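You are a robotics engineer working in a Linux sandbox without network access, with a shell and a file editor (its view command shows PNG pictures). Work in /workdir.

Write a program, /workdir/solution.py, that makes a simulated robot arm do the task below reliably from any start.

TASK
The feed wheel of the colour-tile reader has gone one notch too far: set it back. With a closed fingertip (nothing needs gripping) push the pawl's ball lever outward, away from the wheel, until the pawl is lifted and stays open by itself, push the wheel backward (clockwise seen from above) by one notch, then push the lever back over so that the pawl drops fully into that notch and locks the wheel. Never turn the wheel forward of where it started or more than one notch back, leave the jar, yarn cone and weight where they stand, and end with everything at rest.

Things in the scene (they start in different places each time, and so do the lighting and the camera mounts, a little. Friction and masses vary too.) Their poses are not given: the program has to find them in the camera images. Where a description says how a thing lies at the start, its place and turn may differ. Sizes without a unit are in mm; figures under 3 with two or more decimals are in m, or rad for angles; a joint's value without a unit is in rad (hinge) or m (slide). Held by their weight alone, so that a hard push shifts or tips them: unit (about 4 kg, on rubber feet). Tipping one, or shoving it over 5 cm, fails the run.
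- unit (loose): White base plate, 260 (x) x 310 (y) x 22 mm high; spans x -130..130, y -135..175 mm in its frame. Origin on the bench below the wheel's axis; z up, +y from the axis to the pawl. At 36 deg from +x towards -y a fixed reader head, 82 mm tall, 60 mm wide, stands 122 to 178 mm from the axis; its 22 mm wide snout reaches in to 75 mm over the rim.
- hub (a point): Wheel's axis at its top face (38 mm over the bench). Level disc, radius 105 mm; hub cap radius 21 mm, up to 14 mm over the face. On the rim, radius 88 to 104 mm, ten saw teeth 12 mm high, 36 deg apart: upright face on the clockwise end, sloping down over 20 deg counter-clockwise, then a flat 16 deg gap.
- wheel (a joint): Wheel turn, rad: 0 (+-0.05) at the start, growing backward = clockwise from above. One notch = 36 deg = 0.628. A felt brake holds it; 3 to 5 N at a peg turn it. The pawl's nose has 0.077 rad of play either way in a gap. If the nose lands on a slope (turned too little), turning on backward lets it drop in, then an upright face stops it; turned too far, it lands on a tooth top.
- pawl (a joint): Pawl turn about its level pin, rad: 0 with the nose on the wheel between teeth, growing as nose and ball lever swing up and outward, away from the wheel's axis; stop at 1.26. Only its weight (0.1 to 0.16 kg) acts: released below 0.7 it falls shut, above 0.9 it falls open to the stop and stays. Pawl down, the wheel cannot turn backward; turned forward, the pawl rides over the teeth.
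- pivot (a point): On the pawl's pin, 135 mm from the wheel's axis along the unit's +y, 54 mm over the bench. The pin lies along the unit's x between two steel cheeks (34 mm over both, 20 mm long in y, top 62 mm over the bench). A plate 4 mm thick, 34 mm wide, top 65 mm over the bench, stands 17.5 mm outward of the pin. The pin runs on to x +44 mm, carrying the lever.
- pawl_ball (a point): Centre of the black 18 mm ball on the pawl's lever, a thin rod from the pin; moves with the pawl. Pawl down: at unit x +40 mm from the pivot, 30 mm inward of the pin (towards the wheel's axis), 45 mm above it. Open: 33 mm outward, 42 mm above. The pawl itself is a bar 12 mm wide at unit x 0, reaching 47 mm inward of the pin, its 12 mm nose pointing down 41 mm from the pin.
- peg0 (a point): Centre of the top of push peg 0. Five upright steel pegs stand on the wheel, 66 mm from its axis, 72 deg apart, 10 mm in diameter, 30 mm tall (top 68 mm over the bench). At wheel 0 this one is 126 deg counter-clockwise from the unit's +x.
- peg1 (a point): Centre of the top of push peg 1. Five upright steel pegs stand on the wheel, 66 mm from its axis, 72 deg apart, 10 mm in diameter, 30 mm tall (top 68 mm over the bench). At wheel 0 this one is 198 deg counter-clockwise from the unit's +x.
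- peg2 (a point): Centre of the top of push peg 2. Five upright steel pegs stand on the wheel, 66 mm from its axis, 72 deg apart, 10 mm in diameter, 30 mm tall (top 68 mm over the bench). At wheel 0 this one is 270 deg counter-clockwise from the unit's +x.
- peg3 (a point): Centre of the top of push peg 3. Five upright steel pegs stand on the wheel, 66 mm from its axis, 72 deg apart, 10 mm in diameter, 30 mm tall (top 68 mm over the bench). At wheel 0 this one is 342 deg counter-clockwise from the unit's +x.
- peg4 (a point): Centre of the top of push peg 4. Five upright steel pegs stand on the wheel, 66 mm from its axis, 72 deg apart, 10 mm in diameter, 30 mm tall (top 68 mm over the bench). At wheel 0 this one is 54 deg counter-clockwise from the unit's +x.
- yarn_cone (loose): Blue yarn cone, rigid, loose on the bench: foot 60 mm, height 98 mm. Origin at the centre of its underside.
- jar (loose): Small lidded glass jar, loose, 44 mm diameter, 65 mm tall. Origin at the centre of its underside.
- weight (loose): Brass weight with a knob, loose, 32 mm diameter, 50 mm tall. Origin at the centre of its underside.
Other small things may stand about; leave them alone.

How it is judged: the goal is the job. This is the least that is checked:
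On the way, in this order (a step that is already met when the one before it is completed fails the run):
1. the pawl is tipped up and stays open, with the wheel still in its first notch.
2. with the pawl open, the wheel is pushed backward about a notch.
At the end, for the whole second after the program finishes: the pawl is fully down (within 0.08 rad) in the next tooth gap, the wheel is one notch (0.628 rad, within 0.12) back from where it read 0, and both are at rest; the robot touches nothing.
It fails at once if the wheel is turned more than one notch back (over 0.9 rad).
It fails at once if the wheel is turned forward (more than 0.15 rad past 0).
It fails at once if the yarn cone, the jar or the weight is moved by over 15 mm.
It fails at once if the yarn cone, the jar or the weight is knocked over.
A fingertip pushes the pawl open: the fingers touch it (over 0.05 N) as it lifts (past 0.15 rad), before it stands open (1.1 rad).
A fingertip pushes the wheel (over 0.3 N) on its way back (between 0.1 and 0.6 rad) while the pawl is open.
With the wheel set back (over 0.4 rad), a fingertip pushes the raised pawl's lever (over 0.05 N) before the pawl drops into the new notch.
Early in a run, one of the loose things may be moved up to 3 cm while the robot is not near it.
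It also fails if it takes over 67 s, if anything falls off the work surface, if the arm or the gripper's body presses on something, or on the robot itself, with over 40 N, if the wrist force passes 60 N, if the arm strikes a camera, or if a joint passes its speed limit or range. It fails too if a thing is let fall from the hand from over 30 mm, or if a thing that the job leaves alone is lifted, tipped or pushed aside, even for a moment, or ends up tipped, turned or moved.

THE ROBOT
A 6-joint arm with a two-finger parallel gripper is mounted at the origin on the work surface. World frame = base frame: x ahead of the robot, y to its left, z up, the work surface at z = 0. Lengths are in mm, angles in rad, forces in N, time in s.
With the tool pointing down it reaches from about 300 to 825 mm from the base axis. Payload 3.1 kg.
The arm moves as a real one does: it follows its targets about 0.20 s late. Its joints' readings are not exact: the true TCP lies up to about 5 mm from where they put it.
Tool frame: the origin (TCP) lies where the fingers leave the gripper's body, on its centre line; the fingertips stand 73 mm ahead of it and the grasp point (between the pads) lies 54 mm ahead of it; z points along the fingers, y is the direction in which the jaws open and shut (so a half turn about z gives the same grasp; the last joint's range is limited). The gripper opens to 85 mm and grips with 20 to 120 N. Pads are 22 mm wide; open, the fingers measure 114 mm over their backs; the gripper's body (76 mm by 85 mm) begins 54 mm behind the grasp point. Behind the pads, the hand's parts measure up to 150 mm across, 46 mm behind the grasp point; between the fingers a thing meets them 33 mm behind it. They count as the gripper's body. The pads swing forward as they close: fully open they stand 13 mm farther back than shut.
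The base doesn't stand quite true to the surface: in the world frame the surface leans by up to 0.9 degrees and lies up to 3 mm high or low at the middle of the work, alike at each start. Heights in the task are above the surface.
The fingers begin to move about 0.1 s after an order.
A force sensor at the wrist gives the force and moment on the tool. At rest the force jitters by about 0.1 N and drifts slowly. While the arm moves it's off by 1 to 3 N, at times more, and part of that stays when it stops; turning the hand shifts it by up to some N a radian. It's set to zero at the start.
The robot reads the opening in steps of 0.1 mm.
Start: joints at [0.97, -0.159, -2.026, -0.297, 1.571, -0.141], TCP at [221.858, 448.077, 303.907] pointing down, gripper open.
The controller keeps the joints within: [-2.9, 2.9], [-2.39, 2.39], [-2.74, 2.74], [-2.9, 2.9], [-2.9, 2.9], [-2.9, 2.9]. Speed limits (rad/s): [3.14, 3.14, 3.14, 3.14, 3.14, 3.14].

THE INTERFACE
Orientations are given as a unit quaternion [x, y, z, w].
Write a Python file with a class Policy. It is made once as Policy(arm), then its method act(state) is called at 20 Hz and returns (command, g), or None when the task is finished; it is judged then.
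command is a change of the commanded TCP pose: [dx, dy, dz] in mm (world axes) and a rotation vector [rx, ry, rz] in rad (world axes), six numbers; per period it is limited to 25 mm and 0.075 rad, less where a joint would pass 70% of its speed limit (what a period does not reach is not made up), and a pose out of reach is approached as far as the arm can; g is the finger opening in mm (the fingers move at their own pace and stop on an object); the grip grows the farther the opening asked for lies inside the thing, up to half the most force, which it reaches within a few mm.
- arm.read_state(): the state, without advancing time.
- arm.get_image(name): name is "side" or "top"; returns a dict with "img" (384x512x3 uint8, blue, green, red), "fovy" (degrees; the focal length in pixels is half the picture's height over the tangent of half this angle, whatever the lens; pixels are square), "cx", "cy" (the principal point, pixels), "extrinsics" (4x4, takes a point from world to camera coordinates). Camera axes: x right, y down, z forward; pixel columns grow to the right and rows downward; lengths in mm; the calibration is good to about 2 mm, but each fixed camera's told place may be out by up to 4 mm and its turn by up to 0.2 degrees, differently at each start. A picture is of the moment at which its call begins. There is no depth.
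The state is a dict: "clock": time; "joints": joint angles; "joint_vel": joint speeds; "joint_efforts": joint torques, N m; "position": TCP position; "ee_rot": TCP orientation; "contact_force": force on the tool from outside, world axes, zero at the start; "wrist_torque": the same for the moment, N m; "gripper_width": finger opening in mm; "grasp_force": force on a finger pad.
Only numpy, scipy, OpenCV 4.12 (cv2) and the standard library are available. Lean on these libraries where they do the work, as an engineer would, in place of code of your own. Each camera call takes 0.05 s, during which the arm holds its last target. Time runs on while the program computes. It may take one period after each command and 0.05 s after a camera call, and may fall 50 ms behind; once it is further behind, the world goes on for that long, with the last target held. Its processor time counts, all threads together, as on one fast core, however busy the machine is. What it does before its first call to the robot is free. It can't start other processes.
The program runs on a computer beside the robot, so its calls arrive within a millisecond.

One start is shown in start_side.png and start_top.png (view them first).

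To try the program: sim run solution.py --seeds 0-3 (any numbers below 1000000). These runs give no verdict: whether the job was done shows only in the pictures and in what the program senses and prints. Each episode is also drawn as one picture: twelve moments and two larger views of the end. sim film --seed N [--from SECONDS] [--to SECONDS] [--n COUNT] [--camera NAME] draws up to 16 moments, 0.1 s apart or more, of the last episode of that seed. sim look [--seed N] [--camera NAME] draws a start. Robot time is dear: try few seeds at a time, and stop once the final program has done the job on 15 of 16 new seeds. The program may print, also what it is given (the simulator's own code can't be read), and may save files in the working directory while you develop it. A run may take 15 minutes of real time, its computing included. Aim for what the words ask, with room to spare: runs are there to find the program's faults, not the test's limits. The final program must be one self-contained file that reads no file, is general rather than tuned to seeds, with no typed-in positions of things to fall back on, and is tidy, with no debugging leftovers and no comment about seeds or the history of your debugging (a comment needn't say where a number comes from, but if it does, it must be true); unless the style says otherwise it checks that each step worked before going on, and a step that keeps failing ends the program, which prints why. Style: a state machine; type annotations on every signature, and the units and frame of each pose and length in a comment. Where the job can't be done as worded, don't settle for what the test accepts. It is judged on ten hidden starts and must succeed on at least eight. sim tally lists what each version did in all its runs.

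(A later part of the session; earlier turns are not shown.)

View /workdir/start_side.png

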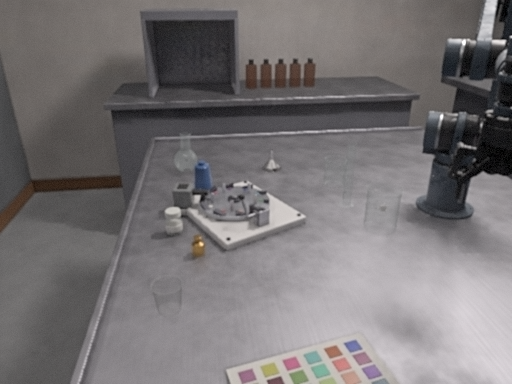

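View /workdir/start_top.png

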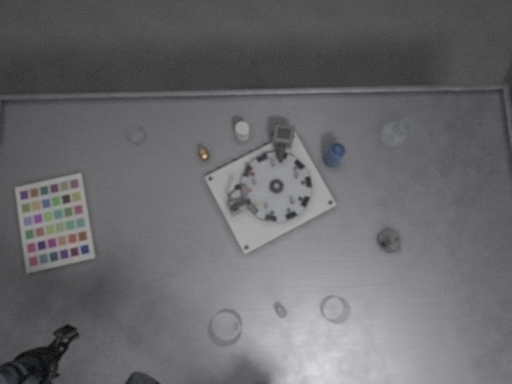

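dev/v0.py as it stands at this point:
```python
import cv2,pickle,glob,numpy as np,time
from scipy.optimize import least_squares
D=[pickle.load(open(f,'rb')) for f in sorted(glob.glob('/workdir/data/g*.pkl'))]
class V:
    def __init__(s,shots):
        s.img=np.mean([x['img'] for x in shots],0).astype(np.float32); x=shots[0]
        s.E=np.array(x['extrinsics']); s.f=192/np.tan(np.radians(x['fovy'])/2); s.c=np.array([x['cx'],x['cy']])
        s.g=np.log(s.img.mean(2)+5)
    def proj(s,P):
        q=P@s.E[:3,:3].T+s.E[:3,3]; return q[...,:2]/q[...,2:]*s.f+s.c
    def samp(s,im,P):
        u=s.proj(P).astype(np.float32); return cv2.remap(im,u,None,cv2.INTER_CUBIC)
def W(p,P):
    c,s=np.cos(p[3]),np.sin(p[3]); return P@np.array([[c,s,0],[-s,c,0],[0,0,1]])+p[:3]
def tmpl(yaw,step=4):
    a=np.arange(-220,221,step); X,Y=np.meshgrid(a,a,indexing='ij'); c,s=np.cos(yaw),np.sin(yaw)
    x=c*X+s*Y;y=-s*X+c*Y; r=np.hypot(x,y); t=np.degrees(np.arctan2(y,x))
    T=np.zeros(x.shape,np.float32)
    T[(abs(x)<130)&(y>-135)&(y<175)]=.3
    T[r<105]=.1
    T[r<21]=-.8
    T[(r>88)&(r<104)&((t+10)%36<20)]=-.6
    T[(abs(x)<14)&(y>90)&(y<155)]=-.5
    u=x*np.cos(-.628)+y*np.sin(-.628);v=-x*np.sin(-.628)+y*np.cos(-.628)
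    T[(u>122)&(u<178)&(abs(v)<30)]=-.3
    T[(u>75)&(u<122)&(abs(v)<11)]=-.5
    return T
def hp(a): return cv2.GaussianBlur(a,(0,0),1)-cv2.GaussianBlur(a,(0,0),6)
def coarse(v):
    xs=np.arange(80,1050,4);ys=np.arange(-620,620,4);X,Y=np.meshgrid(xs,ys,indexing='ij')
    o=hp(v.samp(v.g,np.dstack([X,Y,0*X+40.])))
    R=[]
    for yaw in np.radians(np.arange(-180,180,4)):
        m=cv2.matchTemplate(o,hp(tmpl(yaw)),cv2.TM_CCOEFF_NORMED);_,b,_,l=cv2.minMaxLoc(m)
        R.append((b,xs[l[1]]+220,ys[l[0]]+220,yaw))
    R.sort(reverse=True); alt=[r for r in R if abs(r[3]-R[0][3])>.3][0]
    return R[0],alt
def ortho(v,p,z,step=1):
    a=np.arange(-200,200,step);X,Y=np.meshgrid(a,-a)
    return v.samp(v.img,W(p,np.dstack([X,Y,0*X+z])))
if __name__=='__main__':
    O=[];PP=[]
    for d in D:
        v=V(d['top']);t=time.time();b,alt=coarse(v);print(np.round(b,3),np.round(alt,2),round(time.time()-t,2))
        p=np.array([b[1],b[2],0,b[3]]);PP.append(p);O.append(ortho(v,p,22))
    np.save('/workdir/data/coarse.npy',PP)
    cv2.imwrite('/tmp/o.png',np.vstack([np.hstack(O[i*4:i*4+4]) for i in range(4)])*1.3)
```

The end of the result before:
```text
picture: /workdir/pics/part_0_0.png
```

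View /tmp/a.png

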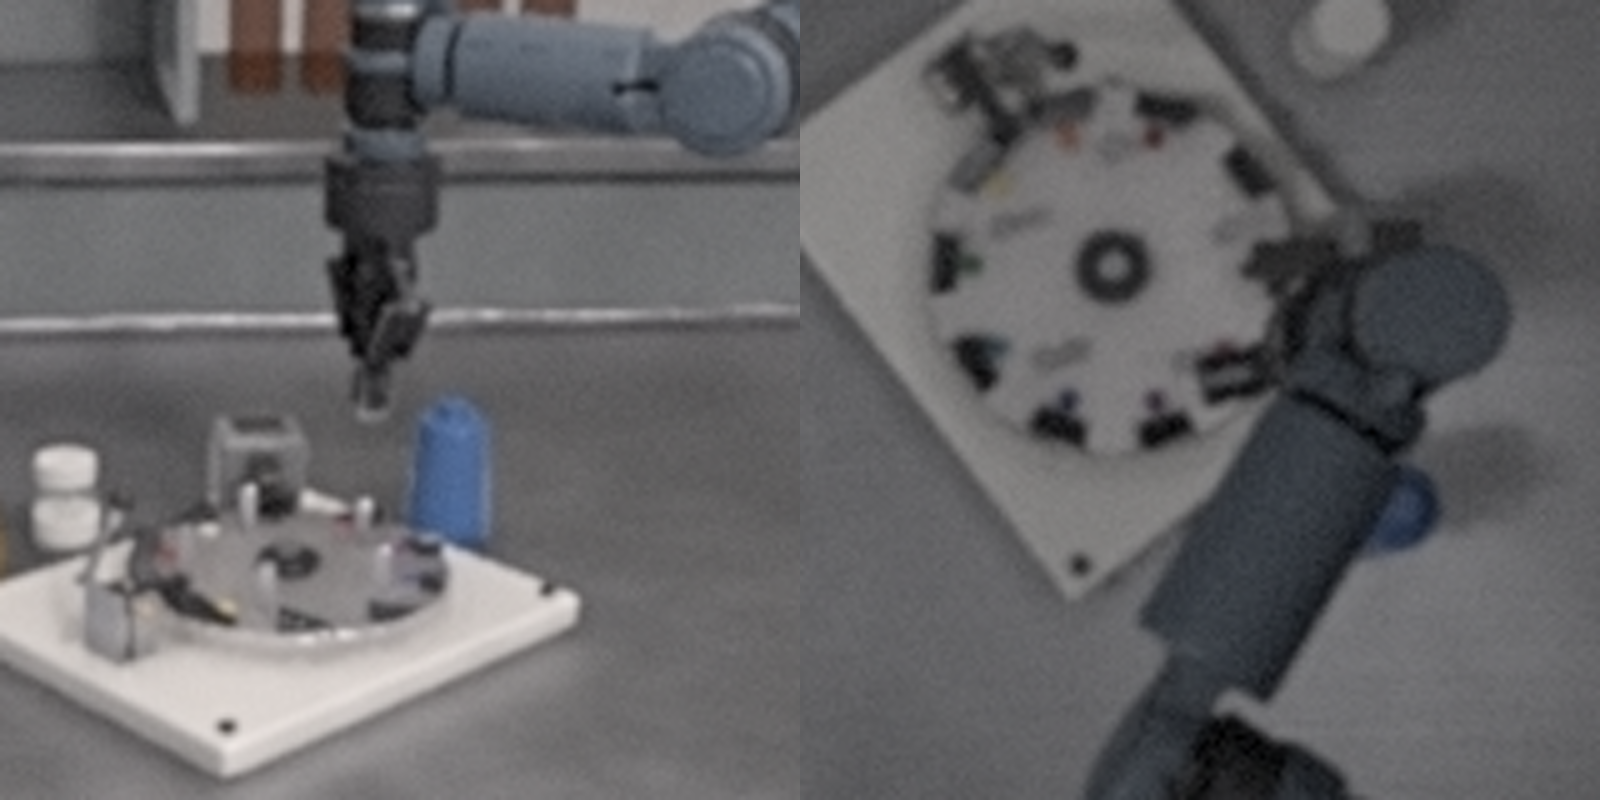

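```bash
cd /workdir; cat > solution.py <<'E'
"""Set the feed wheel of the colour-tile reader back by one notch.

The top camera finds the unit, and three light touches tie it to the arm's own readings.
The shut fingers then open the pawl, push the wheel back and close the pawl. After each
push the arm moves aside and the camera reads pawl and wheel; that picks the next state.

Lengths are in mm, angles in rad, forces in N, times in s. Frames:
  world  the robot's base frame.
  unit   origin on the bench below the wheel's axis, z up, +y towards the pawl.
"Tip" is the middle of the end of the shut fingers. They point down with the jaws along
the unit's y, so that the flat back of a finger does all the pushing.
"""
from __future__ import annotations

from collections import Counter, deque
from dataclasses import dataclass, replace
from enum import Enum
from typing import Any, Generator, Sequence

import cv2
import numpy as np
from scipy.ndimage import gaussian_filter1d, map_coordinates, median_filter
from scipy.optimize import least_squares
from scipy.spatial.transform import Rotation

Array = np.ndarray
Vector = Sequence[float] | Array
Motion = Generator[None, None, Any]  # yields once per control period

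# The unit: mm, unit frame.
PLATE_TOP = 22.0
SCREWS = np.array([[-116.0, 161.0, 23.0], [116.0, 161.0, 23.0], [-116.0, -121.0, 23.0]])
TILE_RADIUS, TILE_HEIGHT = 80.0, 39.0  # one colour tile inside each tooth
PEG_CIRCLE, PEG_RADIUS = 66.0, 5.0
PIVOT = np.array([0.0, 135.0, 54.0])
BALL_ARM = np.array([40.0, -30.0, 45.0])  # pivot to ball, pawl down
BALL_RADIUS = 9.0
CHEEK_SIDE_X = -17.0  # outer face of the cheek away from the lever
STOP_BACK_Y = 154.5  # outer face of the plate behind the pin

# Wheel and pawl: rad.
TEETH = 10
NOTCH = 2 * np.pi / TEETH
PEG_LAG = np.radians(18.0)  # at wheel 0 the pushed peg is this far short of the unit's -x
NOSE_PLAY = 0.077
WHEEL_TOLERANCE = 0.035  # the pawl is closed only with the wheel this near the notch
PAWL_STOP = 1.26
PAWL_OPEN = 1.0  # a reading above this is an open pawl
PAWL_DOWN = 0.12  # a reading this near the first one is a pawl in a gap

# The hand: mm, tool frame.
TIP_OFFSET = np.array([0.0, 0.0, 73.0])
TIP_HALF_WIDTH = 11.0
TIP_HALF_THICKNESS = 7.5

# Heights of the tip over the bench: mm.
TRAVEL_HEIGHT = 220.0  # over the glassware
HOVER_HEIGHT = 135.0  # over every part of the unit
BRACKET_HEIGHT = 50.0
PEG_HEIGHT = 55.0  # over the teeth, under the tops of the pegs

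# Motion.
PERIOD = 0.05  # s
FAST, MEDIUM, SLOW, CREEP = 300.0, 120.0, 30.0, 12.0  # mm/s
TURN_RATE = 0.8  # rad/s
TOUCH_FORCE, BLOCKED_FORCE = 2.5, 18.0  # N
LOOK_SWING, LOOK_REACH = 0.58, 480.0  # rad from the unit about the base axis, mm from that axis
MAX_TRIES = 3
LAST_START = 59.0  # s; a push begun later could not be finished and checked in time


class StepFailed(Exception):
    """A step did not work; the message says why."""


@dataclass(frozen=True)
class UnitPose:
    """Pose of the unit's frame in the world frame."""

    origin: Array  # mm
    yaw: float  # rad

    def to_world(self, points: Vector) -> Array:
        """Points (..., 3) in mm, from the unit frame to the world frame."""
        return np.asarray(points, float) @ self.axes().T + self.origin

    def to_unit(self, points: Vector) -> Array:
        """Points (..., 3) in mm, from the world frame to the unit frame."""
        return (np.asarray(points, float) - self.origin) @ self.axes()

    def axes(self) -> Array:
        """The unit's axes as columns, world frame."""
        return Rotation.from_euler("z", self.yaw).as_matrix()


def ball_centre(pawl: float | Array) -> Array:
    """Centre of the lever's ball (mm, unit frame) at one or several pawl angles (rad)."""
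    return PIVOT + Rotation.from_rotvec(np.multiply.outer(pawl, [-1.0, 0.0, 0.0])).apply(BALL_ARM)


def peg_y(wheel: float) -> float:
    """y of the pushed peg's axis (mm, unit frame) at a wheel angle (rad)."""
    return PEG_CIRCLE * float(np.sin(wheel - PEG_LAG))


def band_pass(image: Array, fine: float, coarse: float) -> Array:
    """Difference of Gaussians; the two widths are in pixels."""
    return cv2.GaussianBlur(image, (0, 0), fine) - cv2.GaussianBlur(image, (0, 0), coarse)


class Picture:
    """A few frames of the top camera, averaged, with their calibration."""

    def __init__(self, shots: Sequence[dict[str, Any]]) -> None:
        colour = np.mean([shot["img"] for shot in shots], axis=0, dtype=np.float32)
        shot = shots[0]
        self.log_colour = np.log(colour + 5.0)
        self.log_grey = np.log(colour.mean(axis=2) + 5.0)
        self.extrinsics = np.asarray(shot["extrinsics"], float)  # world to camera, mm
        self.focal = colour.shape[0] / 2 / np.tan(np.radians(shot["fovy"]) / 2)  # pixels
        self.centre = np.array([shot["cx"], shot["cy"]])  # pixels

    def project(self, points: Array) -> Array:
        """Pixels (column, row) of points (..., 3) given in mm, world frame."""
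        local = points @ self.extrinsics[:3, :3].T + self.extrinsics[:3, 3]
        return self.centre + self.focal * local[..., :2] / local[..., 2:]

    def sample(self, layer: Array, points: Array) -> Array:
        """Values of a one-channel layer of this picture at points in mm, world frame."""
        pixels = self.project(points)
        return map_coordinates(layer, [pixels[..., 1], pixels[..., 0]], mode="nearest")


def unit_template(yaw: float, offsets: Array) -> Array:
    """Light and dark of the unit seen from above, on a square grid (mm, world axes)."""
    east, north = np.meshgrid(offsets, offsets, indexing="ij")
    spot = (east + 1j * north) * np.exp(-1j * yaw)  # x + iy, mm, unit frame
    x, y, radius = spot.real, spot.imag, np.abs(spot)
    reader = spot * np.exp(1j * NOTCH)  # the same, with x along the reader head
    on_tooth = (np.angle(spot, deg=True) + 10) % 36 < 20
    shade = np.zeros(spot.shape, np.float32)
    shade[(abs(x) < 130) & (y > -135) & (y < 175)] = 0.3  # base plate
    shade[radius < 105] = 0.1  # wheel
    shade[radius < 21] = -0.8  # hub cap
    shade[(radius > 88) & (radius < 104) & on_tooth] = -0.6
    shade[(abs(x) < 14) & (y > 90) & (y < 155)] = -0.5  # pawl
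    shade[(reader.real > 122) & (reader.real < 178) & (abs(reader.imag) < 30)] = -0.3  # head
    shade[(reader.real > 75) & (reader.real <= 122) & (abs(reader.imag) < 11)] = -0.5  # snout
    return shade


def search_unit(picture: Picture) -> UnitPose:
    """Rough pose of the unit, by template matching over the bench ahead of the arm."""
    cell, half, height = 4.0, 220.0, 40.0  # mm; the height is that of the wheel, about
    xs, ys = np.arange(80.0, 1050.0, cell), np.arange(-660.0, 660.0, cell)  # mm, world frame
    grid = np.stack(np.meshgrid(xs, ys, [height], indexing="ij"), axis=-1)[:, :, 0]
    bench = band_pass(picture.sample(picture.log_grey, grid), 1.0, 6.0)
    offsets = np.arange(-half, half + 1, cell)
    matches = []
    for yaw in np.radians(np.arange(-180.0, 180.0, 4.0)):
        template = band_pass(unit_template(yaw, offsets), 1.0, 6.0)
        _, score, _, place = cv2.minMaxLoc(cv2.matchTemplate(bench, template, cv2.TM_CCOEFF_NORMED))
        matches.append((score, yaw, place))
    score, yaw, (column, row) = max(matches)
    if score < 0.4:
        raise StepFailed(f"the unit is not in the picture (best match {score:.2f})")
    return UnitPose(np.array([xs[row] + half, ys[column] + half, 0.0]), yaw)


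def fit_unit(picture: Picture, guess: UnitPose) -> UnitPose:
    """Pose of the unit as the camera sees it, from the three uncovered corner screws.

    The height is left free so that it takes up the camera's scale error.
    """
    darkness = -band_pass(picture.log_grey, 1.0, 2.0)
    steps = np.arange(-5.0, 5.01, 0.1)  # pixels
    window = np.stack(np.meshgrid(steps, steps), axis=-1).reshape(-1, 2)
    found = []
    for expected in picture.project(guess.to_world(SCREWS)):
        pixels = expected + window
        found.append(pixels[np.argmax(map_coordinates(darkness, pixels[:, ::-1].T))])

    def misfit(pose: Array) -> Array:
        """Pixel errors for a pose [x, y, z, yaw] in mm and rad, world frame."""
        return (picture.project(UnitPose(pose[:3], pose[3]).to_world(SCREWS)) - found).ravel()

    fit = least_squares(misfit, np.append(guess.origin, guess.yaw))
    if np.abs(fit.fun).max() > 0.6 or abs(fit.x[2]) > 35.0:
        raise StepFailed("the unit's corner screws are not where they should be")
    return UnitPose(fit.x[:3], fit.x[3])


def tile_colours(picture: Picture, unit: UnitPose) -> Array:
    """Tint (360, 3) of the ring of tiles against the bare wheel, clockwise from the unit's +x."""
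    turn = -np.radians(np.arange(360))[:, None]
    radii = TILE_RADIUS + np.array([-3.0, 0.0, 3.0])  # mm
    ring = np.stack(np.broadcast_arrays(radii * np.cos(turn), radii * np.sin(turn), TILE_HEIGHT), -1)
    tint = np.stack([picture.sample(layer, unit.to_world(ring)).mean(axis=1)
                     for layer in cv2.split(picture.log_colour)], axis=1)
    tint -= tint.mean(axis=1, keepdims=True)
    tint -= median_filter(tint, size=(73, 1), mode="wrap")
    return gaussian_filter1d(tint, 1.0, axis=0, mode="wrap")


def wheel_phase(tiles: Array) -> float:
    """Wheel angle (rad, clockwise) from the nearest notch, from the spacing of the tiles."""
    return -float(np.angle(np.fft.rfft(np.linalg.norm(tiles, axis=1))[TEETH])) / TEETH


def read_wheel(tiles: Array, first_tiles: Array) -> float:
    """Wheel angle (rad, clockwise); the order of the colours tells which notch it is in."""
    shifts = np.arange(-60, 90)  # degrees
    likeness = [np.corrcoef(np.roll(first_tiles, shift, axis=0).ravel(), tiles.ravel())[0, 1]
                for shift in shifts]
    if max(likeness) < 0.6:
        raise StepFailed("the wheel's tiles cannot be read")
    rough = wheel_phase(first_tiles) + np.radians(shifts[np.argmax(likeness)])
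    phase = wheel_phase(tiles)
    return phase + NOTCH * round((rough - phase) / NOTCH)


def read_pawl(picture: Picture, unit: UnitPose) -> float:
    """Pawl angle (rad): where on its arc the ball is, as a spot darker than most of its rim."""
    angles = np.arange(-0.2, PAWL_STOP + 0.2, 0.01)
    around = np.linspace(0.0, 2 * np.pi, 16, endpoint=False)
    circle = np.stack([np.cos(around), np.sin(around), np.zeros_like(around)], axis=1)
    centres = ball_centre(angles)[:, None]  # mm, unit frame
    core = picture.sample(picture.log_grey, unit.to_world(centres + 0.5 * BALL_RADIUS * circle))
    rim = picture.sample(picture.log_grey, unit.to_world(centres + 1.4 * BALL_RADIUS * circle))
    contrast = np.median(rim, axis=1) - core.mean(axis=1)
    if contrast.max() < 0.2:
        raise StepFailed("the pawl's ball cannot be seen")
    return float(angles[np.argmax(contrast)])


class Hand:
    """Moves the tip along a reference path and trims away the arm's sag and stiction."""

    DELAY, SMOOTHING = 3, 0.4  # the arm's lag: whole periods, then a first-order share
    TRIM_GAIN, TRIM_LIMIT, TRIM_SPEED = 0.15, 12.0, 70.0  # per period, mm, mm/s

    def __init__(self, state: dict[str, Any]) -> None:
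        self.sense(state)
        self.reference = self.tip.copy()  # where the tip should be; mm, world frame
        self.sent = self.tip.copy()  # where it has been commanded to; mm, world frame
        self.expected = self.tip.copy()  # the reference after the arm's lag; mm, world frame
        self.history = deque([self.tip.copy()] * self.DELAY, maxlen=self.DELAY)
        self.trim = np.zeros(3)  # mm, world axes
        self.turn = np.zeros(3)  # this period's rotation vector; rad, world axes
        self.tare = np.zeros(3)  # force reading with nothing touched; N, world axes

    def sense(self, state: dict[str, Any]) -> None:
        """Take in this period's readings."""
        self.rotation = Rotation.from_quat(state["ee_rot"])  # tool to world
        self.tip = state["position"] + self.rotation.apply(TIP_OFFSET)  # mm, world frame
        self.force = np.asarray(state["contact_force"], float)  # N, world axes
        self.opening = float(state["gripper_width"])  # mm

    def command(self) -> Array:
        """This period's change of the commanded pose: mm and rad, world axes."""
        advance = self.SMOOTHING * (self.history[0] - self.expected)
        self.expected = self.expected + advance
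        if np.linalg.norm(advance) < self.TRIM_SPEED * PERIOD:
            self.trim += self.TRIM_GAIN * (self.expected - self.tip)
            self.trim = np.clip(self.trim, -self.TRIM_LIMIT, self.TRIM_LIMIT)
        self.history.append(self.reference.copy())
        step = self.reference + self.trim - self.sent
        self.sent = self.sent + step
        turn, self.turn = self.turn, np.zeros(3)
        return np.concatenate([step, turn])

    def tick(self, guarded: bool = True) -> Motion:
        """Let one period pass; if guarded, give up on meeting something hard."""
        yield
        load = np.linalg.norm(self.force - self.tare)
        if guarded and load > BLOCKED_FORCE:
            raise StepFailed(f"the hand met something ({load:.0f} N)")

    def follow(self, points: Sequence[Vector] | Array, speed: float,
               attitude: Rotation | None = None, guarded: bool = True) -> Motion:
        """Ease along a path (mm, world frame) at a mean speed (mm/s), turning to an attitude."""
        path = np.vstack([self.reference, points])
        along = np.append(0.0, np.cumsum(np.linalg.norm(np.diff(path, axis=0), axis=1)))
        turn = np.zeros(3) if attitude is None else (attitude * self.rotation.inv()).as_rotvec()
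        duration = max(along[-1] / speed, np.linalg.norm(turn) / TURN_RATE,
                       0.06 * np.sqrt(along[-1]), PERIOD)  # the root bounds the acceleration
        shares = (1 - np.cos(np.linspace(0.0, np.pi, int(np.ceil(duration / PERIOD)) + 1))) / 2
        for before, share in zip(shares, shares[1:]):
            self.reference = np.array([np.interp(share * along[-1], along, axis) for axis in path.T])
            self.turn = (share - before) * turn
            yield from self.tick(guarded)

    def settle(self, tolerance: float) -> Motion:
        """Wait until the tip is within a tolerance (mm) of the reference."""
        for _ in range(round(2.5 / PERIOD)):
            if np.linalg.norm(self.tip - self.reference) < tolerance:
                return
            yield from self.tick()
        raise StepFailed("the arm does not reach its target")

    def zero_force(self) -> Motion:
        """Take the present force reading as that of a free hand."""
        readings = []
        for _ in range(3):
            yield from self.tick()
            readings.append(self.force)
        self.tare = np.mean(readings, axis=0)

    def touch(self, direction: Array, reach: float) -> Motion:
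        """Creep along a direction (world axes) for up to a reach (mm) until the tip is stopped.

        Returns the tip's place at the contact (mm, world frame).
        """
        yield from self.zero_force()
        for _ in range(round(reach / (CREEP * PERIOD))):
            self.reference = self.reference + CREEP * PERIOD * direction
            yield from self.tick()
            if (self.tare - self.force) @ direction > TOUCH_FORCE:
                self.reference = self.tip - 3.0 * direction
                return self.tip
        raise StepFailed("the fingertip did not find the surface it was feeling for")

    def push_to(self, goal: Array, direction: Array) -> Motion:
        """Push along a direction until the tip reads a goal (mm, world frame), then let go."""
        yield from self.follow([goal - 3.0 * direction], SLOW)
        for _ in range(round(3.0 / PERIOD)):
            left = (goal - self.tip) @ direction  # mm
            if left < 0.4:
                yield from self.follow([goal - 8.0 * direction], SLOW)
                return
            ahead = (goal - self.reference) @ direction  # mm
            self.reference = self.reference + min(ahead, 0.5 * CREEP * PERIOD) * direction
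            yield from self.tick()
        raise StepFailed("the push did not reach its end")


class State(Enum):
    """The program's states; each value is the name of the method that runs it."""

    LOCATE = "locate"
    TOUCH_OFF = "touch_off"
    OPEN_PAWL = "open_pawl"
    TURN_WHEEL = "turn_wheel"
    CLOSE_PAWL = "close_pawl"
    INSPECT = "inspect"
    DONE = "done"


class Policy:
    """LOCATE, TOUCH_OFF, then OPEN_PAWL, TURN_WHEEL and CLOSE_PAWL, each followed by INSPECT."""

    seen: UnitPose  # the unit as the camera sees it
    unit: UnitPose  # the unit as the arm feels it
    first_tiles: Array
    first_pawl: float  # rad; what the camera reads with the pawl down
    wheel: float  # rad; the latest reading

    def __init__(self, arm: Any) -> None:
        self.arm = arm
        state = arm.read_state()
        self.clock = float(state["clock"])
        self.hand = Hand(state)
        self.wheel_aim: float | None = None  # rad; where the latest push was to take the wheel
        self.machine = self.run()

    def act(self, state: dict[str, Any]) -> tuple[Array, float] | None:
        """Advance the state machine by one period; the fingers stay shut."""
        self.clock = float(state["clock"])
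        self.hand.sense(state)
        try:
            next(self.machine)
        except StopIteration:
            return None
        return self.hand.command(), 0.0

    def run(self) -> Motion:
        """Run the states; one that keeps failing ends the program."""
        state, tries, trouble = State.LOCATE, Counter(), ""
        while state is not State.DONE:
            if tries[state] >= MAX_TRIES:
                print(f"Giving up: {state.name} failed {MAX_TRIES} times; {trouble}.")
                return
            if self.clock > LAST_START and state is not State.INSPECT:
                print(f"Giving up: no time is left for {state.name}.")
                return
            tries[state] += 1
            try:
                following = yield from getattr(self, state.value)()
            except StepFailed as failure:
                trouble = str(failure)
                print(f"{state.name} failed: {trouble}.")
                yield from self.back_away()
                if state not in (State.LOCATE, State.TOUCH_OFF):
                    state = State.INSPECT
            else:
                if state is State.INSPECT:
                    tries[state] = 0
                trouble = "the camera shows that it did not work"
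                state = following
        print("Done: the wheel is one notch back and the pawl is down.")

    def locate(self) -> Motion:
        """Find the unit and note how wheel and pawl look at the start."""
        yield from self.hand.tick()
        picture = self.take_picture()
        self.seen = fit_unit(picture, search_unit(picture))
        self.first_tiles = tile_colours(picture, self.seen)
        self.first_pawl = read_pawl(picture, self.seen)
        self.wheel = wheel_phase(self.first_tiles)
        if abs(self.first_pawl) > 0.25:
            raise StepFailed(f"the pawl reads {self.first_pawl:.2f} rad, not down")
        self.unit = replace(self.seen, origin=self.seen.origin * [1.0, 1.0, 0.0])
        return State.TOUCH_OFF

    def touch_off(self) -> Motion:
        """Feel the base plate and two sides of the pawl's bracket to correct the unit's origin."""
        x, y = -50.0, 140.0  # bare plate beside the bracket; mm, unit frame
        attitude = Rotation.from_euler("xz", [np.pi, self.unit.yaw])
        yield from self.hand.follow(self.unit.to_world([[x, y, TRAVEL_HEIGHT]]), FAST, attitude)
        if self.hand.opening > 3.0:
            raise StepFailed("the fingers are not shut")
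        yield from self.move([[x, y, PLATE_TOP + 16.0]], MEDIUM)
        yield from self.feel([0.0, 0.0, -1.0], [x, y, PLATE_TOP])

        cheek = [CHEEK_SIDE_X - TIP_HALF_WIDTH, y, BRACKET_HEIGHT]  # tip at contact; mm, unit frame
        yield from self.move([[x, y, BRACKET_HEIGHT], [cheek[0] - 14.0, y, BRACKET_HEIGHT]], MEDIUM)
        yield from self.feel([1.0, 0.0, 0.0], cheek)

        stop = [-4.0, STOP_BACK_Y + TIP_HALF_THICKNESS, BRACKET_HEIGHT]  # likewise
        clear_x, clear_y = cheek[0] - 10.0, stop[1] + 16.0
        yield from self.move([[clear_x, y, BRACKET_HEIGHT]], MEDIUM)
        yield from self.move([[clear_x, clear_y, BRACKET_HEIGHT]], MEDIUM)
        yield from self.move([[stop[0], clear_y, BRACKET_HEIGHT]], MEDIUM)
        yield from self.feel([0.0, -1.0, 0.0], stop)
        yield from self.move([[stop[0], stop[1] + 8.0, BRACKET_HEIGHT]], MEDIUM)
        yield from self.rise()
        return State.OPEN_PAWL

    def open_pawl(self) -> Motion:
        """Push the ball outward until the pawl falls open."""
        yield from self.push_lever(0.0, 1.05)
        return State.INSPECT

    def close_pawl(self) -> Motion:
        """Push the ball inward until the pawl falls shut."""
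        yield from self.push_lever(PAWL_STOP, 0.3)
        return State.INSPECT

    def turn_wheel(self) -> Motion:
        """Push the peg on the unit's -x side in a straight line until the wheel is at the notch."""
        miss = NOTCH - self.wheel
        sense = np.sign(miss)  # +1 pushes along the unit's +y, which is backward
        if self.wheel_aim is not None and 0.0 < miss < 0.2:
            self.wheel_aim += miss  # the last push fell short by this much
        else:
            self.wheel_aim = NOTCH - 0.01 * sense
        x = -PEG_CIRCLE * (1 + np.cos(PEG_LAG)) / 2  # mid-way in the peg's swing; mm, unit frame
        standoff = sense * (PEG_RADIUS + TIP_HALF_THICKNESS)  # mm
        start = [x, peg_y(self.wheel) - standoff - 10.0 * sense, PEG_HEIGHT]
        goal = [x, peg_y(self.wheel_aim) - standoff, PEG_HEIGHT]
        yield from self.descend(start)
        yield from self.hand.push_to(self.unit.to_world(goal), sense * self.unit.axes()[:, 1])
        yield from self.rise()
        return State.INSPECT

    def inspect(self) -> Motion:
        """Swing the arm out of the camera's way, read wheel and pawl, and pick the next state."""
        bearing = np.arctan2(self.unit.origin[1], self.unit.origin[0]) + LOOK_SWING
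        aside = [LOOK_REACH * np.cos(bearing), LOOK_REACH * np.sin(bearing), TRAVEL_HEIGHT]  # world
        yield from self.hand.follow([aside], FAST)
        yield from self.hand.settle(5.0)
        picture = self.take_picture()
        seen = fit_unit(picture, self.seen)
        self.wheel = read_wheel(tile_colours(picture, seen), self.first_tiles)
        pawl = read_pawl(picture, seen)
        print(f"{self.clock:.1f} s: wheel {self.wheel:.3f} rad, pawl {pawl:.2f} rad")
        miss = abs(self.wheel - NOTCH)
        if pawl > PAWL_OPEN:
            return State.CLOSE_PAWL if miss < WHEEL_TOLERANCE else State.TURN_WHEEL
        if pawl - self.first_pawl < PAWL_DOWN and miss < NOSE_PLAY:
            return State.DONE
        return State.OPEN_PAWL

    def take_picture(self) -> Picture:
        """Average a few frames of the top camera."""
        return Picture([self.arm.get_image("top") for _ in range(3)])

    def move(self, points: Sequence[Vector] | Array, speed: float) -> Motion:
        """Move the tip through points (mm, unit frame) at a mean speed (mm/s)."""
        yield from self.hand.follow(self.unit.to_world(points), speed)

    def rise(self) -> Motion:
        """Lift the tip straight up, clear of the unit."""
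        x, y, _ = self.unit.to_unit(self.hand.reference)
        yield from self.move([[x, y, HOVER_HEIGHT]], FAST)

    def descend(self, point: Vector) -> Motion:
        """Come down on a point (mm, unit frame) from straight above."""
        yield from self.move([[point[0], point[1], HOVER_HEIGHT]], FAST)
        yield from self.hand.settle(4.0)
        yield from self.move([point], MEDIUM)
        yield from self.hand.settle(1.5)

    def back_away(self) -> Motion:
        """After a failure, drop the push and lift the tip straight up."""
        x, y, z = self.hand.tip  # mm, world frame
        self.hand.reference = self.hand.tip.copy()
        yield from self.hand.follow([[x, y, max(z, HOVER_HEIGHT)]], MEDIUM, guarded=False)

    def feel(self, direction: Vector, contact: Vector) -> Motion:
        """Touch along a direction and shift the unit's origin by the error found along it.

        The direction and the tip's nominal place at contact (mm) are in the unit frame.
        """
        heading = self.unit.axes() @ direction
        nominal = self.unit.to_world(contact)
        yield from self.hand.settle(2.0)
        felt = yield from self.hand.touch(heading, (nominal - self.hand.reference) @ heading + 18.0)
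        self.unit = replace(self.unit, origin=self.unit.origin + ((felt - nominal) @ heading) * heading)

    def push_lever(self, start: float, end: float) -> Motion:
        """Carry the ball from one pawl angle to another (rad) on the back of a finger.

        The tip rises as the ball rolls on it; a level push could jam on friction.
        """
        sense = np.sign(end - start)  # +1 pushes along the unit's +y
        angles = np.linspace(start, end, 15)
        path = ball_centre(angles)  # mm, unit frame
        path[:, 1] -= sense * (BALL_RADIUS + TIP_HALF_THICKNESS)
        path[:, 2] += BALL_RADIUS * abs(angles - start) - 16.0
        run_up = path[0] - [0.0, 9.0 * sense, 4.0]
        yield from self.descend(run_up)
        yield from self.move(path, SLOW)
        yield from self.hand.settle(1.5)
        yield from self.move([path[-1] - [0.0, 5.0 * sense, 0.0]], MEDIUM)
        yield from self.rise()
E
cat > dev/vt.py <<'E'
import sys,pickle,glob,time,numpy as np
sys.path.insert(0,'/workdir')
from solution import *
for f in sorted(glob.glob('/workdir/data/g*.pkl')):
    d=pickle.load(open(f,'rb'));t=time.time()
    p=Picture(d['top']);u=fit_unit(p,search_unit(p));T=tile_colours(p,u)
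    # teeth phase for comparison
    a=-np.radians(np.arange(360));ring=np.c_[96*np.cos(a),96*np.sin(a),44+0*a]
    g=-p.sample(p.log_grey,u.to_world(ring));tp=-np.angle(np.fft.rfft(g)[10])/10
    one=[wheel_phase(tile_colours(Picture([s]),u)) for s in d['top']]
    print(u.origin.round(1),round(u.yaw,3),'tile %.3f teeth %.3f d %.3f sd %.4f pawl %.2f'%(wheel_phase(T),tp,wheel_phase(T)-tp,np.std(one),read_pawl(p,u)),round(time.time()-t,2))
E
python3 dev/vt.py
```

```text
[ 473.1 -191.5   -1.9] 0.225 tile -0.019 teeth -0.012 d -0.008 sd 0.0003 pawl 0.01 0.51
[ 552.  -155.    -4.9] -0.929 tile 0.037 teeth 0.047 d -0.010 sd 0.0002 pawl 0.04 0.49
[492.6 121.  -11.5] 0.355 tile -0.035 teeth -0.032 d -0.003 sd 0.0000 pawl 0.01 0.54
[637.1  15.7  -4.7] -0.398 tile 0.049 teeth 0.073 d -0.024 sd 0.0004 pawl 0.01 0.55
[495.  -18.7  -8.9] -0.027 tile -0.010 teeth -0.002 d -0.008 sd 0.0007 pawl 0.05 0.53
[594.7 -53.9  -6.7] -0.795 tile 0.055 teeth 0.068 d -0.013 sd 0.0001 pawl 0.03 0.61
[543.3  -6.8  -6.7] -0.363 tile -0.046 teeth -0.042 d -0.005 sd 0.0003 pawl 0.02 0.49
[600.1  14.6 -10.4] 0.054 tile 0.048 teeth 0.056 d -0.008 sd 0.0003 pawl 0.04 0.52
[529.7  37.4  -7.5] -0.119 tile -0.036 teeth -0.033 d -0.002 sd 0.0005 pawl 0.03 0.54
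[ 636.1 -108.7   -5.7] 0.404 tile -0.015 teeth -0.008 d -0.006 sd 0.0003 pawl 0.01 0.6
[578.8 158.3  -8.3] 0.136 tile -0.024 teeth -0.020 d -0.005 sd 0.0008 pawl 0.04 0.59
[536.4  96.9  -9.1] -0.458 tile 0.019 teeth 0.030 d -0.011 sd 0.0008 pawl 0.02 0.45
[639.5  78.7  -8.5] 0.051 tile 0.000 teeth 0.004 d -0.003 sd 0.0008 pawl 0.03 0.51
[574.4 -27.1  -5.1] -0.093 tile 0.001 teeth 0.015 d -0.013 sd 0.0006 pawl 0.05 0.44
[518.8 -52.5  -4.8] 0.615 tile -0.028 teeth -0.024 d -0.003 sd 0.0002 pawl 0.01 0.48
[552.3 130.8  -8.5] -0.01 tile -0.009 teeth -0.002 d -0.007 sd 0.0005 pawl 0.02 0.46
```

```bash
cd /workdir; cat > dev/tail.py <<'E'

import pickle
_P=Policy
class Policy(_P):
    def __init__(s,arm):
        s.log=[];s.pics=[];s.tag='';super().__init__(arm)
        for n in [x.value for x in State][:-1]:
            def mk(n,f):
                def g():
                    s.tag=n;return (yield from f())
                return g
            setattr(s,n,mk(n,getattr(s,n)))
    def take_picture(s):
        sh=[s.arm.get_image('top') for _ in range(3)];s.pics.append(sh);return Picture(sh)
    def feel(s,d,c):
        o=s.unit.origin;yield from super().feel(d,c);print('feel %.1f'%s.clock,d,(s.unit.axes().T@(s.unit.origin-o)).round(1))
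    def act(s,st):
        r=super().act(st)
        if hasattr(s,'unit'):
            u=s.unit;h=s.hand
            s.log.append((s.tag,s.clock,u.to_unit(h.tip),u.to_unit(h.expected),u.axes().T@(h.force-h.tare),h.trim.copy()))
        if r is None:
            n='%d_%d'%tuple(s.seen.origin[:2]);print('log',n,'yaw %.2f'%s.seen.yaw,'w0 %.3f'%wheel_phase(s.first_tiles),'p0 %.2f'%s.first_pawl)
            pickle.dump((s.log,s.pics),open(f'/workdir/data/r{n}.pkl','wb'))
        return r
E
cat > dev/plot.py <<'E'
import pickle,sys,numpy as np
np.set_printoptions(precision=1,suppress=True,linewidth=170)
L,_=pickle.load(open(f'/workdir/data/r{sys.argv[1]}.pkl','rb'))
for l in L[::int(sys.argv[2])]:
    if l[2][2]<125: print(l[0],'%.2f'%l[1],l[2],l[2]-l[3],'F',l[4])
E
cat solution.py dev/tail.py > dev/logged.py; sim run dev/logged.py --seeds 0
```

```text
seed 0: ran (24.96 s, 0.06 s of it while the program computed)
  peaks (forces smoothed over 0.04 s; joint_speed as a share of its limit): {'wrist_N': 45.63, 'joint_speed': 0.26}
  printed:
    feel 6.4 [0.0, 0.0, -1.0] [ 0.   0.  -0.5]
    feel 8.4 [1.0, 0.0, 0.0] [-4.8  0.   0. ]
    feel 11.4 [0.0, -1.0, 0.0] [-0.   0.7  0. ]
    OPEN_PAWL failed: the hand met something (20 N).
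    15.3 s: wheel 0.037 rad, pawl 0.01 rad
    OPEN_PAWL failed: the hand met something (28 N).
    19.4 s: wheel 0.038 rad, pawl 0.04 rad
    OPEN_PAWL failed: the hand met something (29 N).
    23.5 s: wheel 0.038 rad, pawl 0.01 rad
    Giving up: OPEN_PAWL failed 3 times; the camera shows that it did not work.
    log 552_-154 yaw -0.93 w0 0.038 p0 0.04
seed 0 drawn, picture: /workdir/pics/film_18_0.png
1 run
```

```bash
cd /workdir; python3 dev/plot.py 552_-154 2 | head -95; sim film --seed 0 --from 12.2 --to 13.7 --n 6 --camera side
```

View /workdir/pics/part_0_0.png

```text
touch_off 3.86 [-48.8 142.6 114.6] [1.2 2.6 3.8] F [10.9 -2.8  0.1]
touch_off 3.96 [-48.9 142.6  97.2] [1.1 2.6 3.6] F [10.3 -2.8 -0.1]
touch_off 4.06 [-48.9 142.6  81.2] [1.1 2.6 3.4] F [11.1 -3.   0.8]
touch_off 4.16 [-49.  142.5  67.1] [1.  2.5 3. ] F [11.8 -3.6 -0.3]
touch_off 4.26 [-49.1 142.3  55.7] [0.9 2.3 2.6] F [11.3 -3.2  0.4]
touch_off 4.36 [-49.5 142.1  47. ] [0.5 2.1 1.9] F [10.7 -3.1 -0.5]
touch_off 4.46 [-49.8 141.9  41.9] [0.2 1.9 1.2] F [10.8 -2.7 -0.3]
touch_off 4.56 [-49.9 141.9  39.8] [0.1 1.9 0.8] F [10.7 -2.6  0. ]
touch_off 4.66 [-50.2 141.7  38.7] [-0.2  1.7  0.3] F [10.9 -3.   0.2]
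touch_off 4.76 [-50.5 141.3  38.1] [-0.5  1.3 -0.1] F [10.9 -3.1  0.2]
touch_off 4.86 [-50.8 141.   37.6] [-0.8  1.  -0.4] F [ 0.1  0.1 -0.1]
touch_off 4.96 [-51.  140.8  37.3] [-1.   0.8 -0.5] F [-0.1  0.1 -0.1]
touch_off 5.06 [-51.2 140.7  36.5] [-1.2  0.7 -0.4] F [ 0.1  0.1 -0.2]
touch_off 5.16 [-50.9 140.3  35.5] [-0.9  0.3 -0.4] F [-0.1 -0.3 -0.3]
touch_off 5.26 [-50.3 139.8  34.4] [-0.3 -0.2 -0.3] F [0.1 0.1 0.1]
touch_off 5.36 [-49.8 139.4  33.3] [ 0.2 -0.6 -0.2] F [-0.1  0.2  0.1]
touch_off 5.46 [-49.5 139.3  32.2] [ 0.5 -0.7 -0.1] F [-0.  -0.1  0.1]
touch_off 5.56 [-49.4 139.3  31. ] [ 0.6 -0.7 -0.1] F [-0.   0.2  0.2]
touch_off 5.66 [-49.3 139.3  29.9] [ 0.7 -0.7  0. ] F [-0.   0.3  0.1]
touch_off 5.76 [-49.3 139.4  28.8] [ 0.7 -0.6  0.1] F [0.1 0.1 0.1]
touch_off 5.86 [-49.2 139.5  27.6] [ 0.8 -0.5  0.1] F [-0.   0.2  0. ]
touch_off 5.96 [-49.2 139.6  26.5] [ 0.8 -0.4  0.2] F [-0.2  0.5  0.1]
touch_off 6.06 [-49.2 139.6  25.4] [ 0.8 -0.4  0.3] F [-0.   0.2  0.2]
touch_off 6.16 [-49.5 139.4  23.7] [ 0.5 -0.6 -0.2] F [-0.2  0.1  0. ]
touch_off 6.26 [-49.5 139.4  22.6] [ 0.5 -0.6 -0.1] F [ 0.1 -0.2  0.1]
touch_off 6.36 [-50.  139.9  22. ] [-0.  -0.1 -0. ] F [-0.6 -1.5  3.7]
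touch_off 6.46 [-49.9 140.2  22. ] [0.1 0.2 1.1] F [-1.9 -3.6  6. ]
touch_off 6.56 [-50.9 139.6  22.3] [-0.9 -0.4 -4.1] F [ 0.1 -1.2 -1. ]
touch_off 6.66 [-52.3 138.9  29.8] [-2.3 -1.1 -6.9] F [ 0.4  1.  -0.1]
touch_off 6.76 [-51.5 139.8  38.9] [-4.4 -0.2 -6.3] F [-0.2 -0.2  0.2]
touch_off 6.86 [-48.6 141.4  45.1] [-4.8  1.4 -3.1] F [0.1 0.4 0.6]
touch_off 6.96 [-46.2 141.3  47.8] [-3.5  1.3 -1.6] F [-0.2 -0.1 -0. ]
touch_off 7.06 [-43.8 140.9  49.7] [-1.6  0.9 -0.1] F [-0.1  0.   0.1]
touch_off 7.16 [-41.8 140.3  50.9] [0.2 0.3 1. ] F [-0.3  0.5  0.4]
touch_off 7.26 [-40.6 140.   51.6] [ 1.4 -0.   1.6] F [ 0.  -0.  -0.3]
touch_off 7.36 [-40.1 139.7  51.7] [ 1.9 -0.3  1.7] F [ 0.2 -0.1 -0.2]
touch_off 7.46 [-39.5 139.7  52.1] [ 1.8 -0.3  2.1] F [-0.  -0.1 -0.2]
touch_off 7.56 [-38.8 139.9  52.7] [ 1.6 -0.1  2.7] F [ 0.1  0.1 -0.2]
touch_off 7.66 [-38.  140.1  53.4] [1.3 0.1 3.4] F [ 0.1 -0.1 -0.2]
touch_off 7.76 [-37.3 140.2  53.1] [0.8 0.2 3.1] F [-0.  -0.   0.3]
touch_off 7.86 [-37.1 139.6  50.6] [-0.2 -0.4  0.6] F [ 0.1 -0.1 -0.2]
touch_off 7.96 [-36.2 139.6  49. ] [-0.5 -0.4 -1. ] F [ 0.  -0.2 -0.1]
touch_off 8.06 [-35.  139.7  48.1] [-0.5 -0.3 -1.9] F [ 0.  -0.  -0.2]
touch_off 8.16 [-33.8 140.   48. ] [-0.5  0.  -2. ] F [ 0.  -0.3 -0.1]
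touch_off 8.26 [-32.8 140.6  48.2] [-0.7  0.6 -1.8] F [-2.2 -2.2  0.4]
touch_off 8.36 [-28.  141.6  48.3] [-1.9  1.6 -1.7] F [-5.3 -5.6  1.5]
touch_off 8.46 [-28.1 142.9  48.9] [-3.2  2.9 -1.1] F [-0.9 -0.7 -0.6]
touch_off 8.56 [-28.2 142.5  48.9] [ 2.2  1.9 -0.4] F [0.9 0.4 0.2]
touch_off 8.66 [-30.7 139.2  48. ] [ 4.3 -1.  -1.7] F [ 0.6 -0.7 -0.7]
touch_off 8.76 [-31.2 138.5  48.7] [ 5.7 -4.2 -1.2] F [1.3 0.4 0.5]
touch_off 8.86 [-35.2 146.   50.5] [ 2.4 -5.4  0.6] F [-0.4 -1.4 -1.1]
touch_off 8.96 [-36.3 159.3  53.7] [ 1.6 -4.1  3.7] F [ 0.6 -0.5  0.2]
touch_off 9.06 [-38.5 169.5  53.3] [-0.6 -2.8  3.3] F [ 0.1 -0.6  0.2]
touch_off 9.16 [-39.9 177.2  52.4] [-4.9  1.2  2.4] F [ 0.  -0.   0.1]
touch_off 9.26 [-34.6 182.   51.7] [-9.2  4.7  1.7] F [ 0.1 -0.2  0. ]
touch_off 9.36 [-20.7 180.5  51. ] [-6.7  2.8  1. ] F [ 0.1  0.4 -0. ]
touch_off 9.46 [ -8.3 176.2  50.5] [-0.8 -1.7  0.5] F [ 0.5 -0.2  0.3]
touch_off 9.56 [ -2.7 173.9  50.3] [ 2.6 -4.1  0.3] F [ 0.1  0.2 -0.2]
touch_off 9.66 [ -3.6 176.   50.3] [ 0.8 -2.   0.3] F [ 0.4 -0.1  0. ]
touch_off 9.76 [ -3.3 176.6  50.2] [ 0.9 -1.4  0.2] F [ 0.3 -0.2 -0.1]
touch_off 9.86 [ -2.8 176.9  50.1] [ 1.2 -1.1  0.1] F [-0.1 -0.1 -0. ]
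touch_off 9.96 [ -2.9 177.2  50. ] [ 1.1 -0.8  0. ] F [ 0.2 -0.3 -0.1]
touch_off 10.06 [ -4.4 178.5  50.1] [-0.4  1.2  0.1] F [-0.4  0.5  0. ]
touch_off 10.16 [ -4.9 178.9  50.1] [-0.9  2.5  0.1] F [-0.2  0.3 -0.1]
touch_off 10.26 [ -5.2 178.5  49.7] [-1.2  3.2 -0.3] F [-0.1 -0.1  0.4]
touch_off 10.36 [ -7.4 176.4  46.4] [-3.4  2.3 -3.6] F [ 0.1 -0.1 -0.8]
touch_off 10.46 [ -8.1 175.5  47.3] [-4.1  2.6 -2.7] F [-0.2  0.5 -0.3]
touch_off 10.56 [ -7.5 173.9  49.2] [-3.5  2.2 -0.8] F [-0.1  0.4  0. ]
touch_off 10.66 [ -5.6 171.4  50.7] [-1.6  0.9  0.7] F [0.4 0.3 0.2]
touch_off 10.76 [ -3.8 168.9  51.5] [ 0.2 -0.4  1.5] F [-0.2  0.   0.3]
touch_off 10.86 [ -2.4 166.6  51.8] [ 1.6 -1.5  1.8] F [ 0.1 -0.1 -0. ]
touch_off 10.96 [ -2.2 165.3  51.6] [ 1.8 -1.6  1.6] F [ 0.1  0.4 -0.2]
touch_off 11.06 [ -2.4 164.3  51.2] [ 1.6 -1.4  1.2] F [ 0.   0.4 -0. ]
touch_off 11.16 [ -2.9 163.5  50.8] [ 1.1 -1.   0.8] F [-0.3  0.1 -0.2]
touch_off 11.26 [ -3.3 162.8  50.4] [ 0.7 -0.5  0.4] F [ 0.1  0.1 -0. ]
touch_off 11.36 [ -3.9 162.7  50.6] [0.1 0.6 0.6] F [ 2.1  2.3 -0.5]
touch_off 11.46 [ -4.4 161.9  50.7] [-0.4  1.7  0.7] F [ 5.5  7.9 -3.2]
touch_off 11.56 [ -4.4 161.9  50.7] [-0.3 -0.3  0.5] F [ 4.9  6.8 -3.1]
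touch_off 11.66 [ -3.5 163.9  52.2] [ 0.5 -3.   2.1] F [ 0.4 -0.   0.5]
touch_off 11.76 [ -3.4 166.1  53.9] [ 0.6 -2.8  1.3] F [ 0.1 -0.1  0.2]
touch_off 11.86 [ -4.9 166.7  56.4] [-0.9 -2.9 -6.1] F [-0.1 -0.7 -1.7]
touch_off 11.96 [ -5.1 168.4  70.6] [-1.1 -1.5 -8.4] F [ 0.6  0.7 -0.9]
touch_off 12.06 [ -4.5 169.6  90.2] [-0.5 -0.3 -8.6] F [-0.5  0.5 -0.6]
open_pawl 12.16 [ -4.1 170.2 108.6] [-0.1  0.3 -8.1] F [-0.   0.4 -0.2]
open_pawl 12.26 [ -4.  170.4 121.4] [ 0.   0.4 -6.7] F [-0.6  0.6  0.5]
open_pawl 13.36 [ 40.1  80.6 114.7] [0.2 1.1 5.2] F [ 0.3  0.5 -0.4]
open_pawl 13.46 [ 39.9  80.4 100.2] [-0.1  0.9  5.3] F [-0.3  0.4  0.6]
open_pawl 13.56 [41.5 81.  94.2] [1.5 1.5 9.2] F [-20.5 -20.8  33.3]
open_pawl 13.66 [42.  81.3 94.5] [1.8 1.5 6.3] F [ -8.7 -10.8  23. ]
open_pawl 13.76 [38.2 79.1 94. ] [-2.1 -1.  -5. ] F [-0.  -0.2 -1.2]
open_pawl 13.86 [ 36.4  79.1 102.6] [ -4.1  -1.1 -10. ] F [-0.7 -0.1 -0.6]
inspect 13.96 [ 37.7  79.8 116.5] [-2.8 -0.4 -8.7] F [-0.5 -0.6  1. ]
open_pawl 17.31 [ 43.7  83.6 123.3] [3.8 4.1 6.3] F [-0.2 -0.2  1.3]
open_pawl 17.41 [ 42.6  83.7 107.6] [2.6 4.2 5.7] F [-0.2  0.  -0.8]
open_pawl 17.51 [43.4 84.8 98.1] [3.4 5.3 9. ] F [-14.5 -11.1  20.8]
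picture: /workdir/pics/part_1_0.png
```

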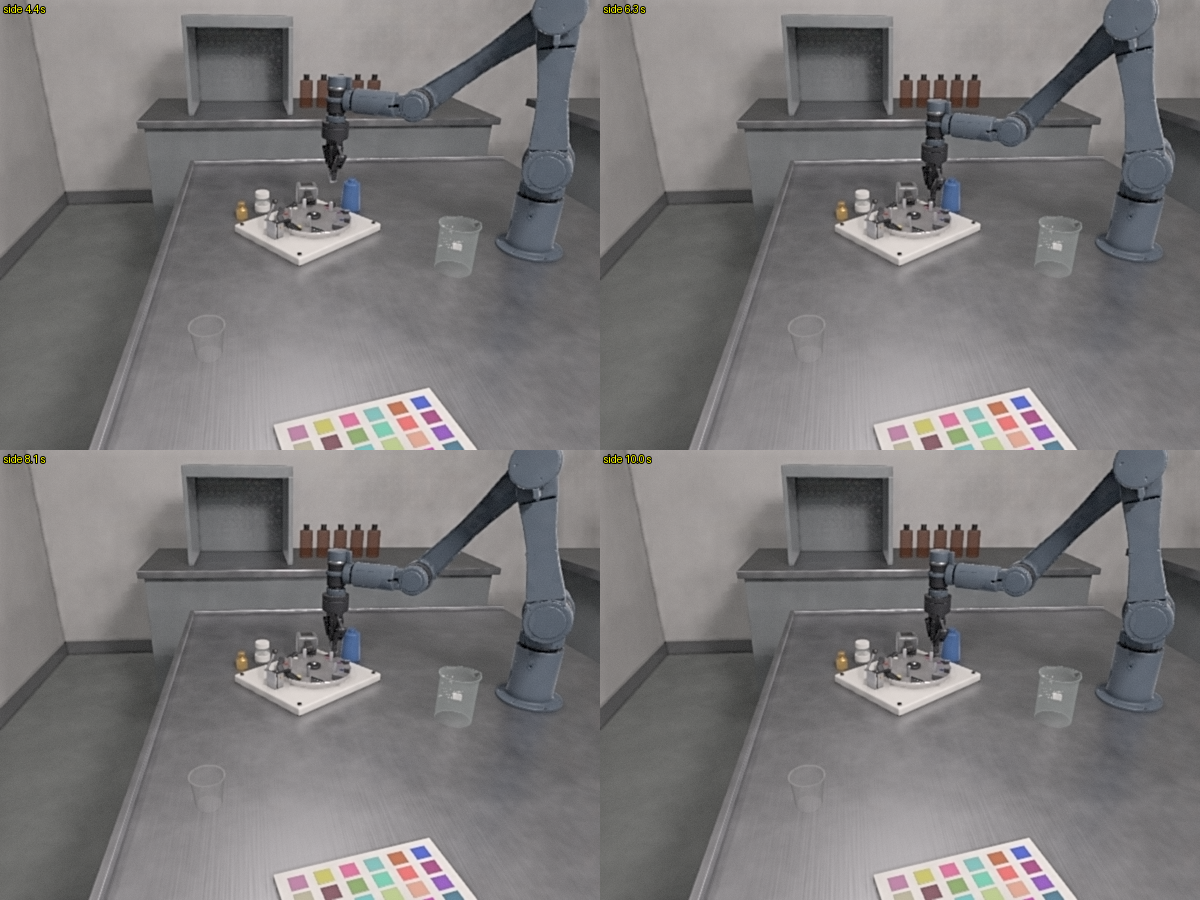

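View /workdir/pics/part_1_0.png

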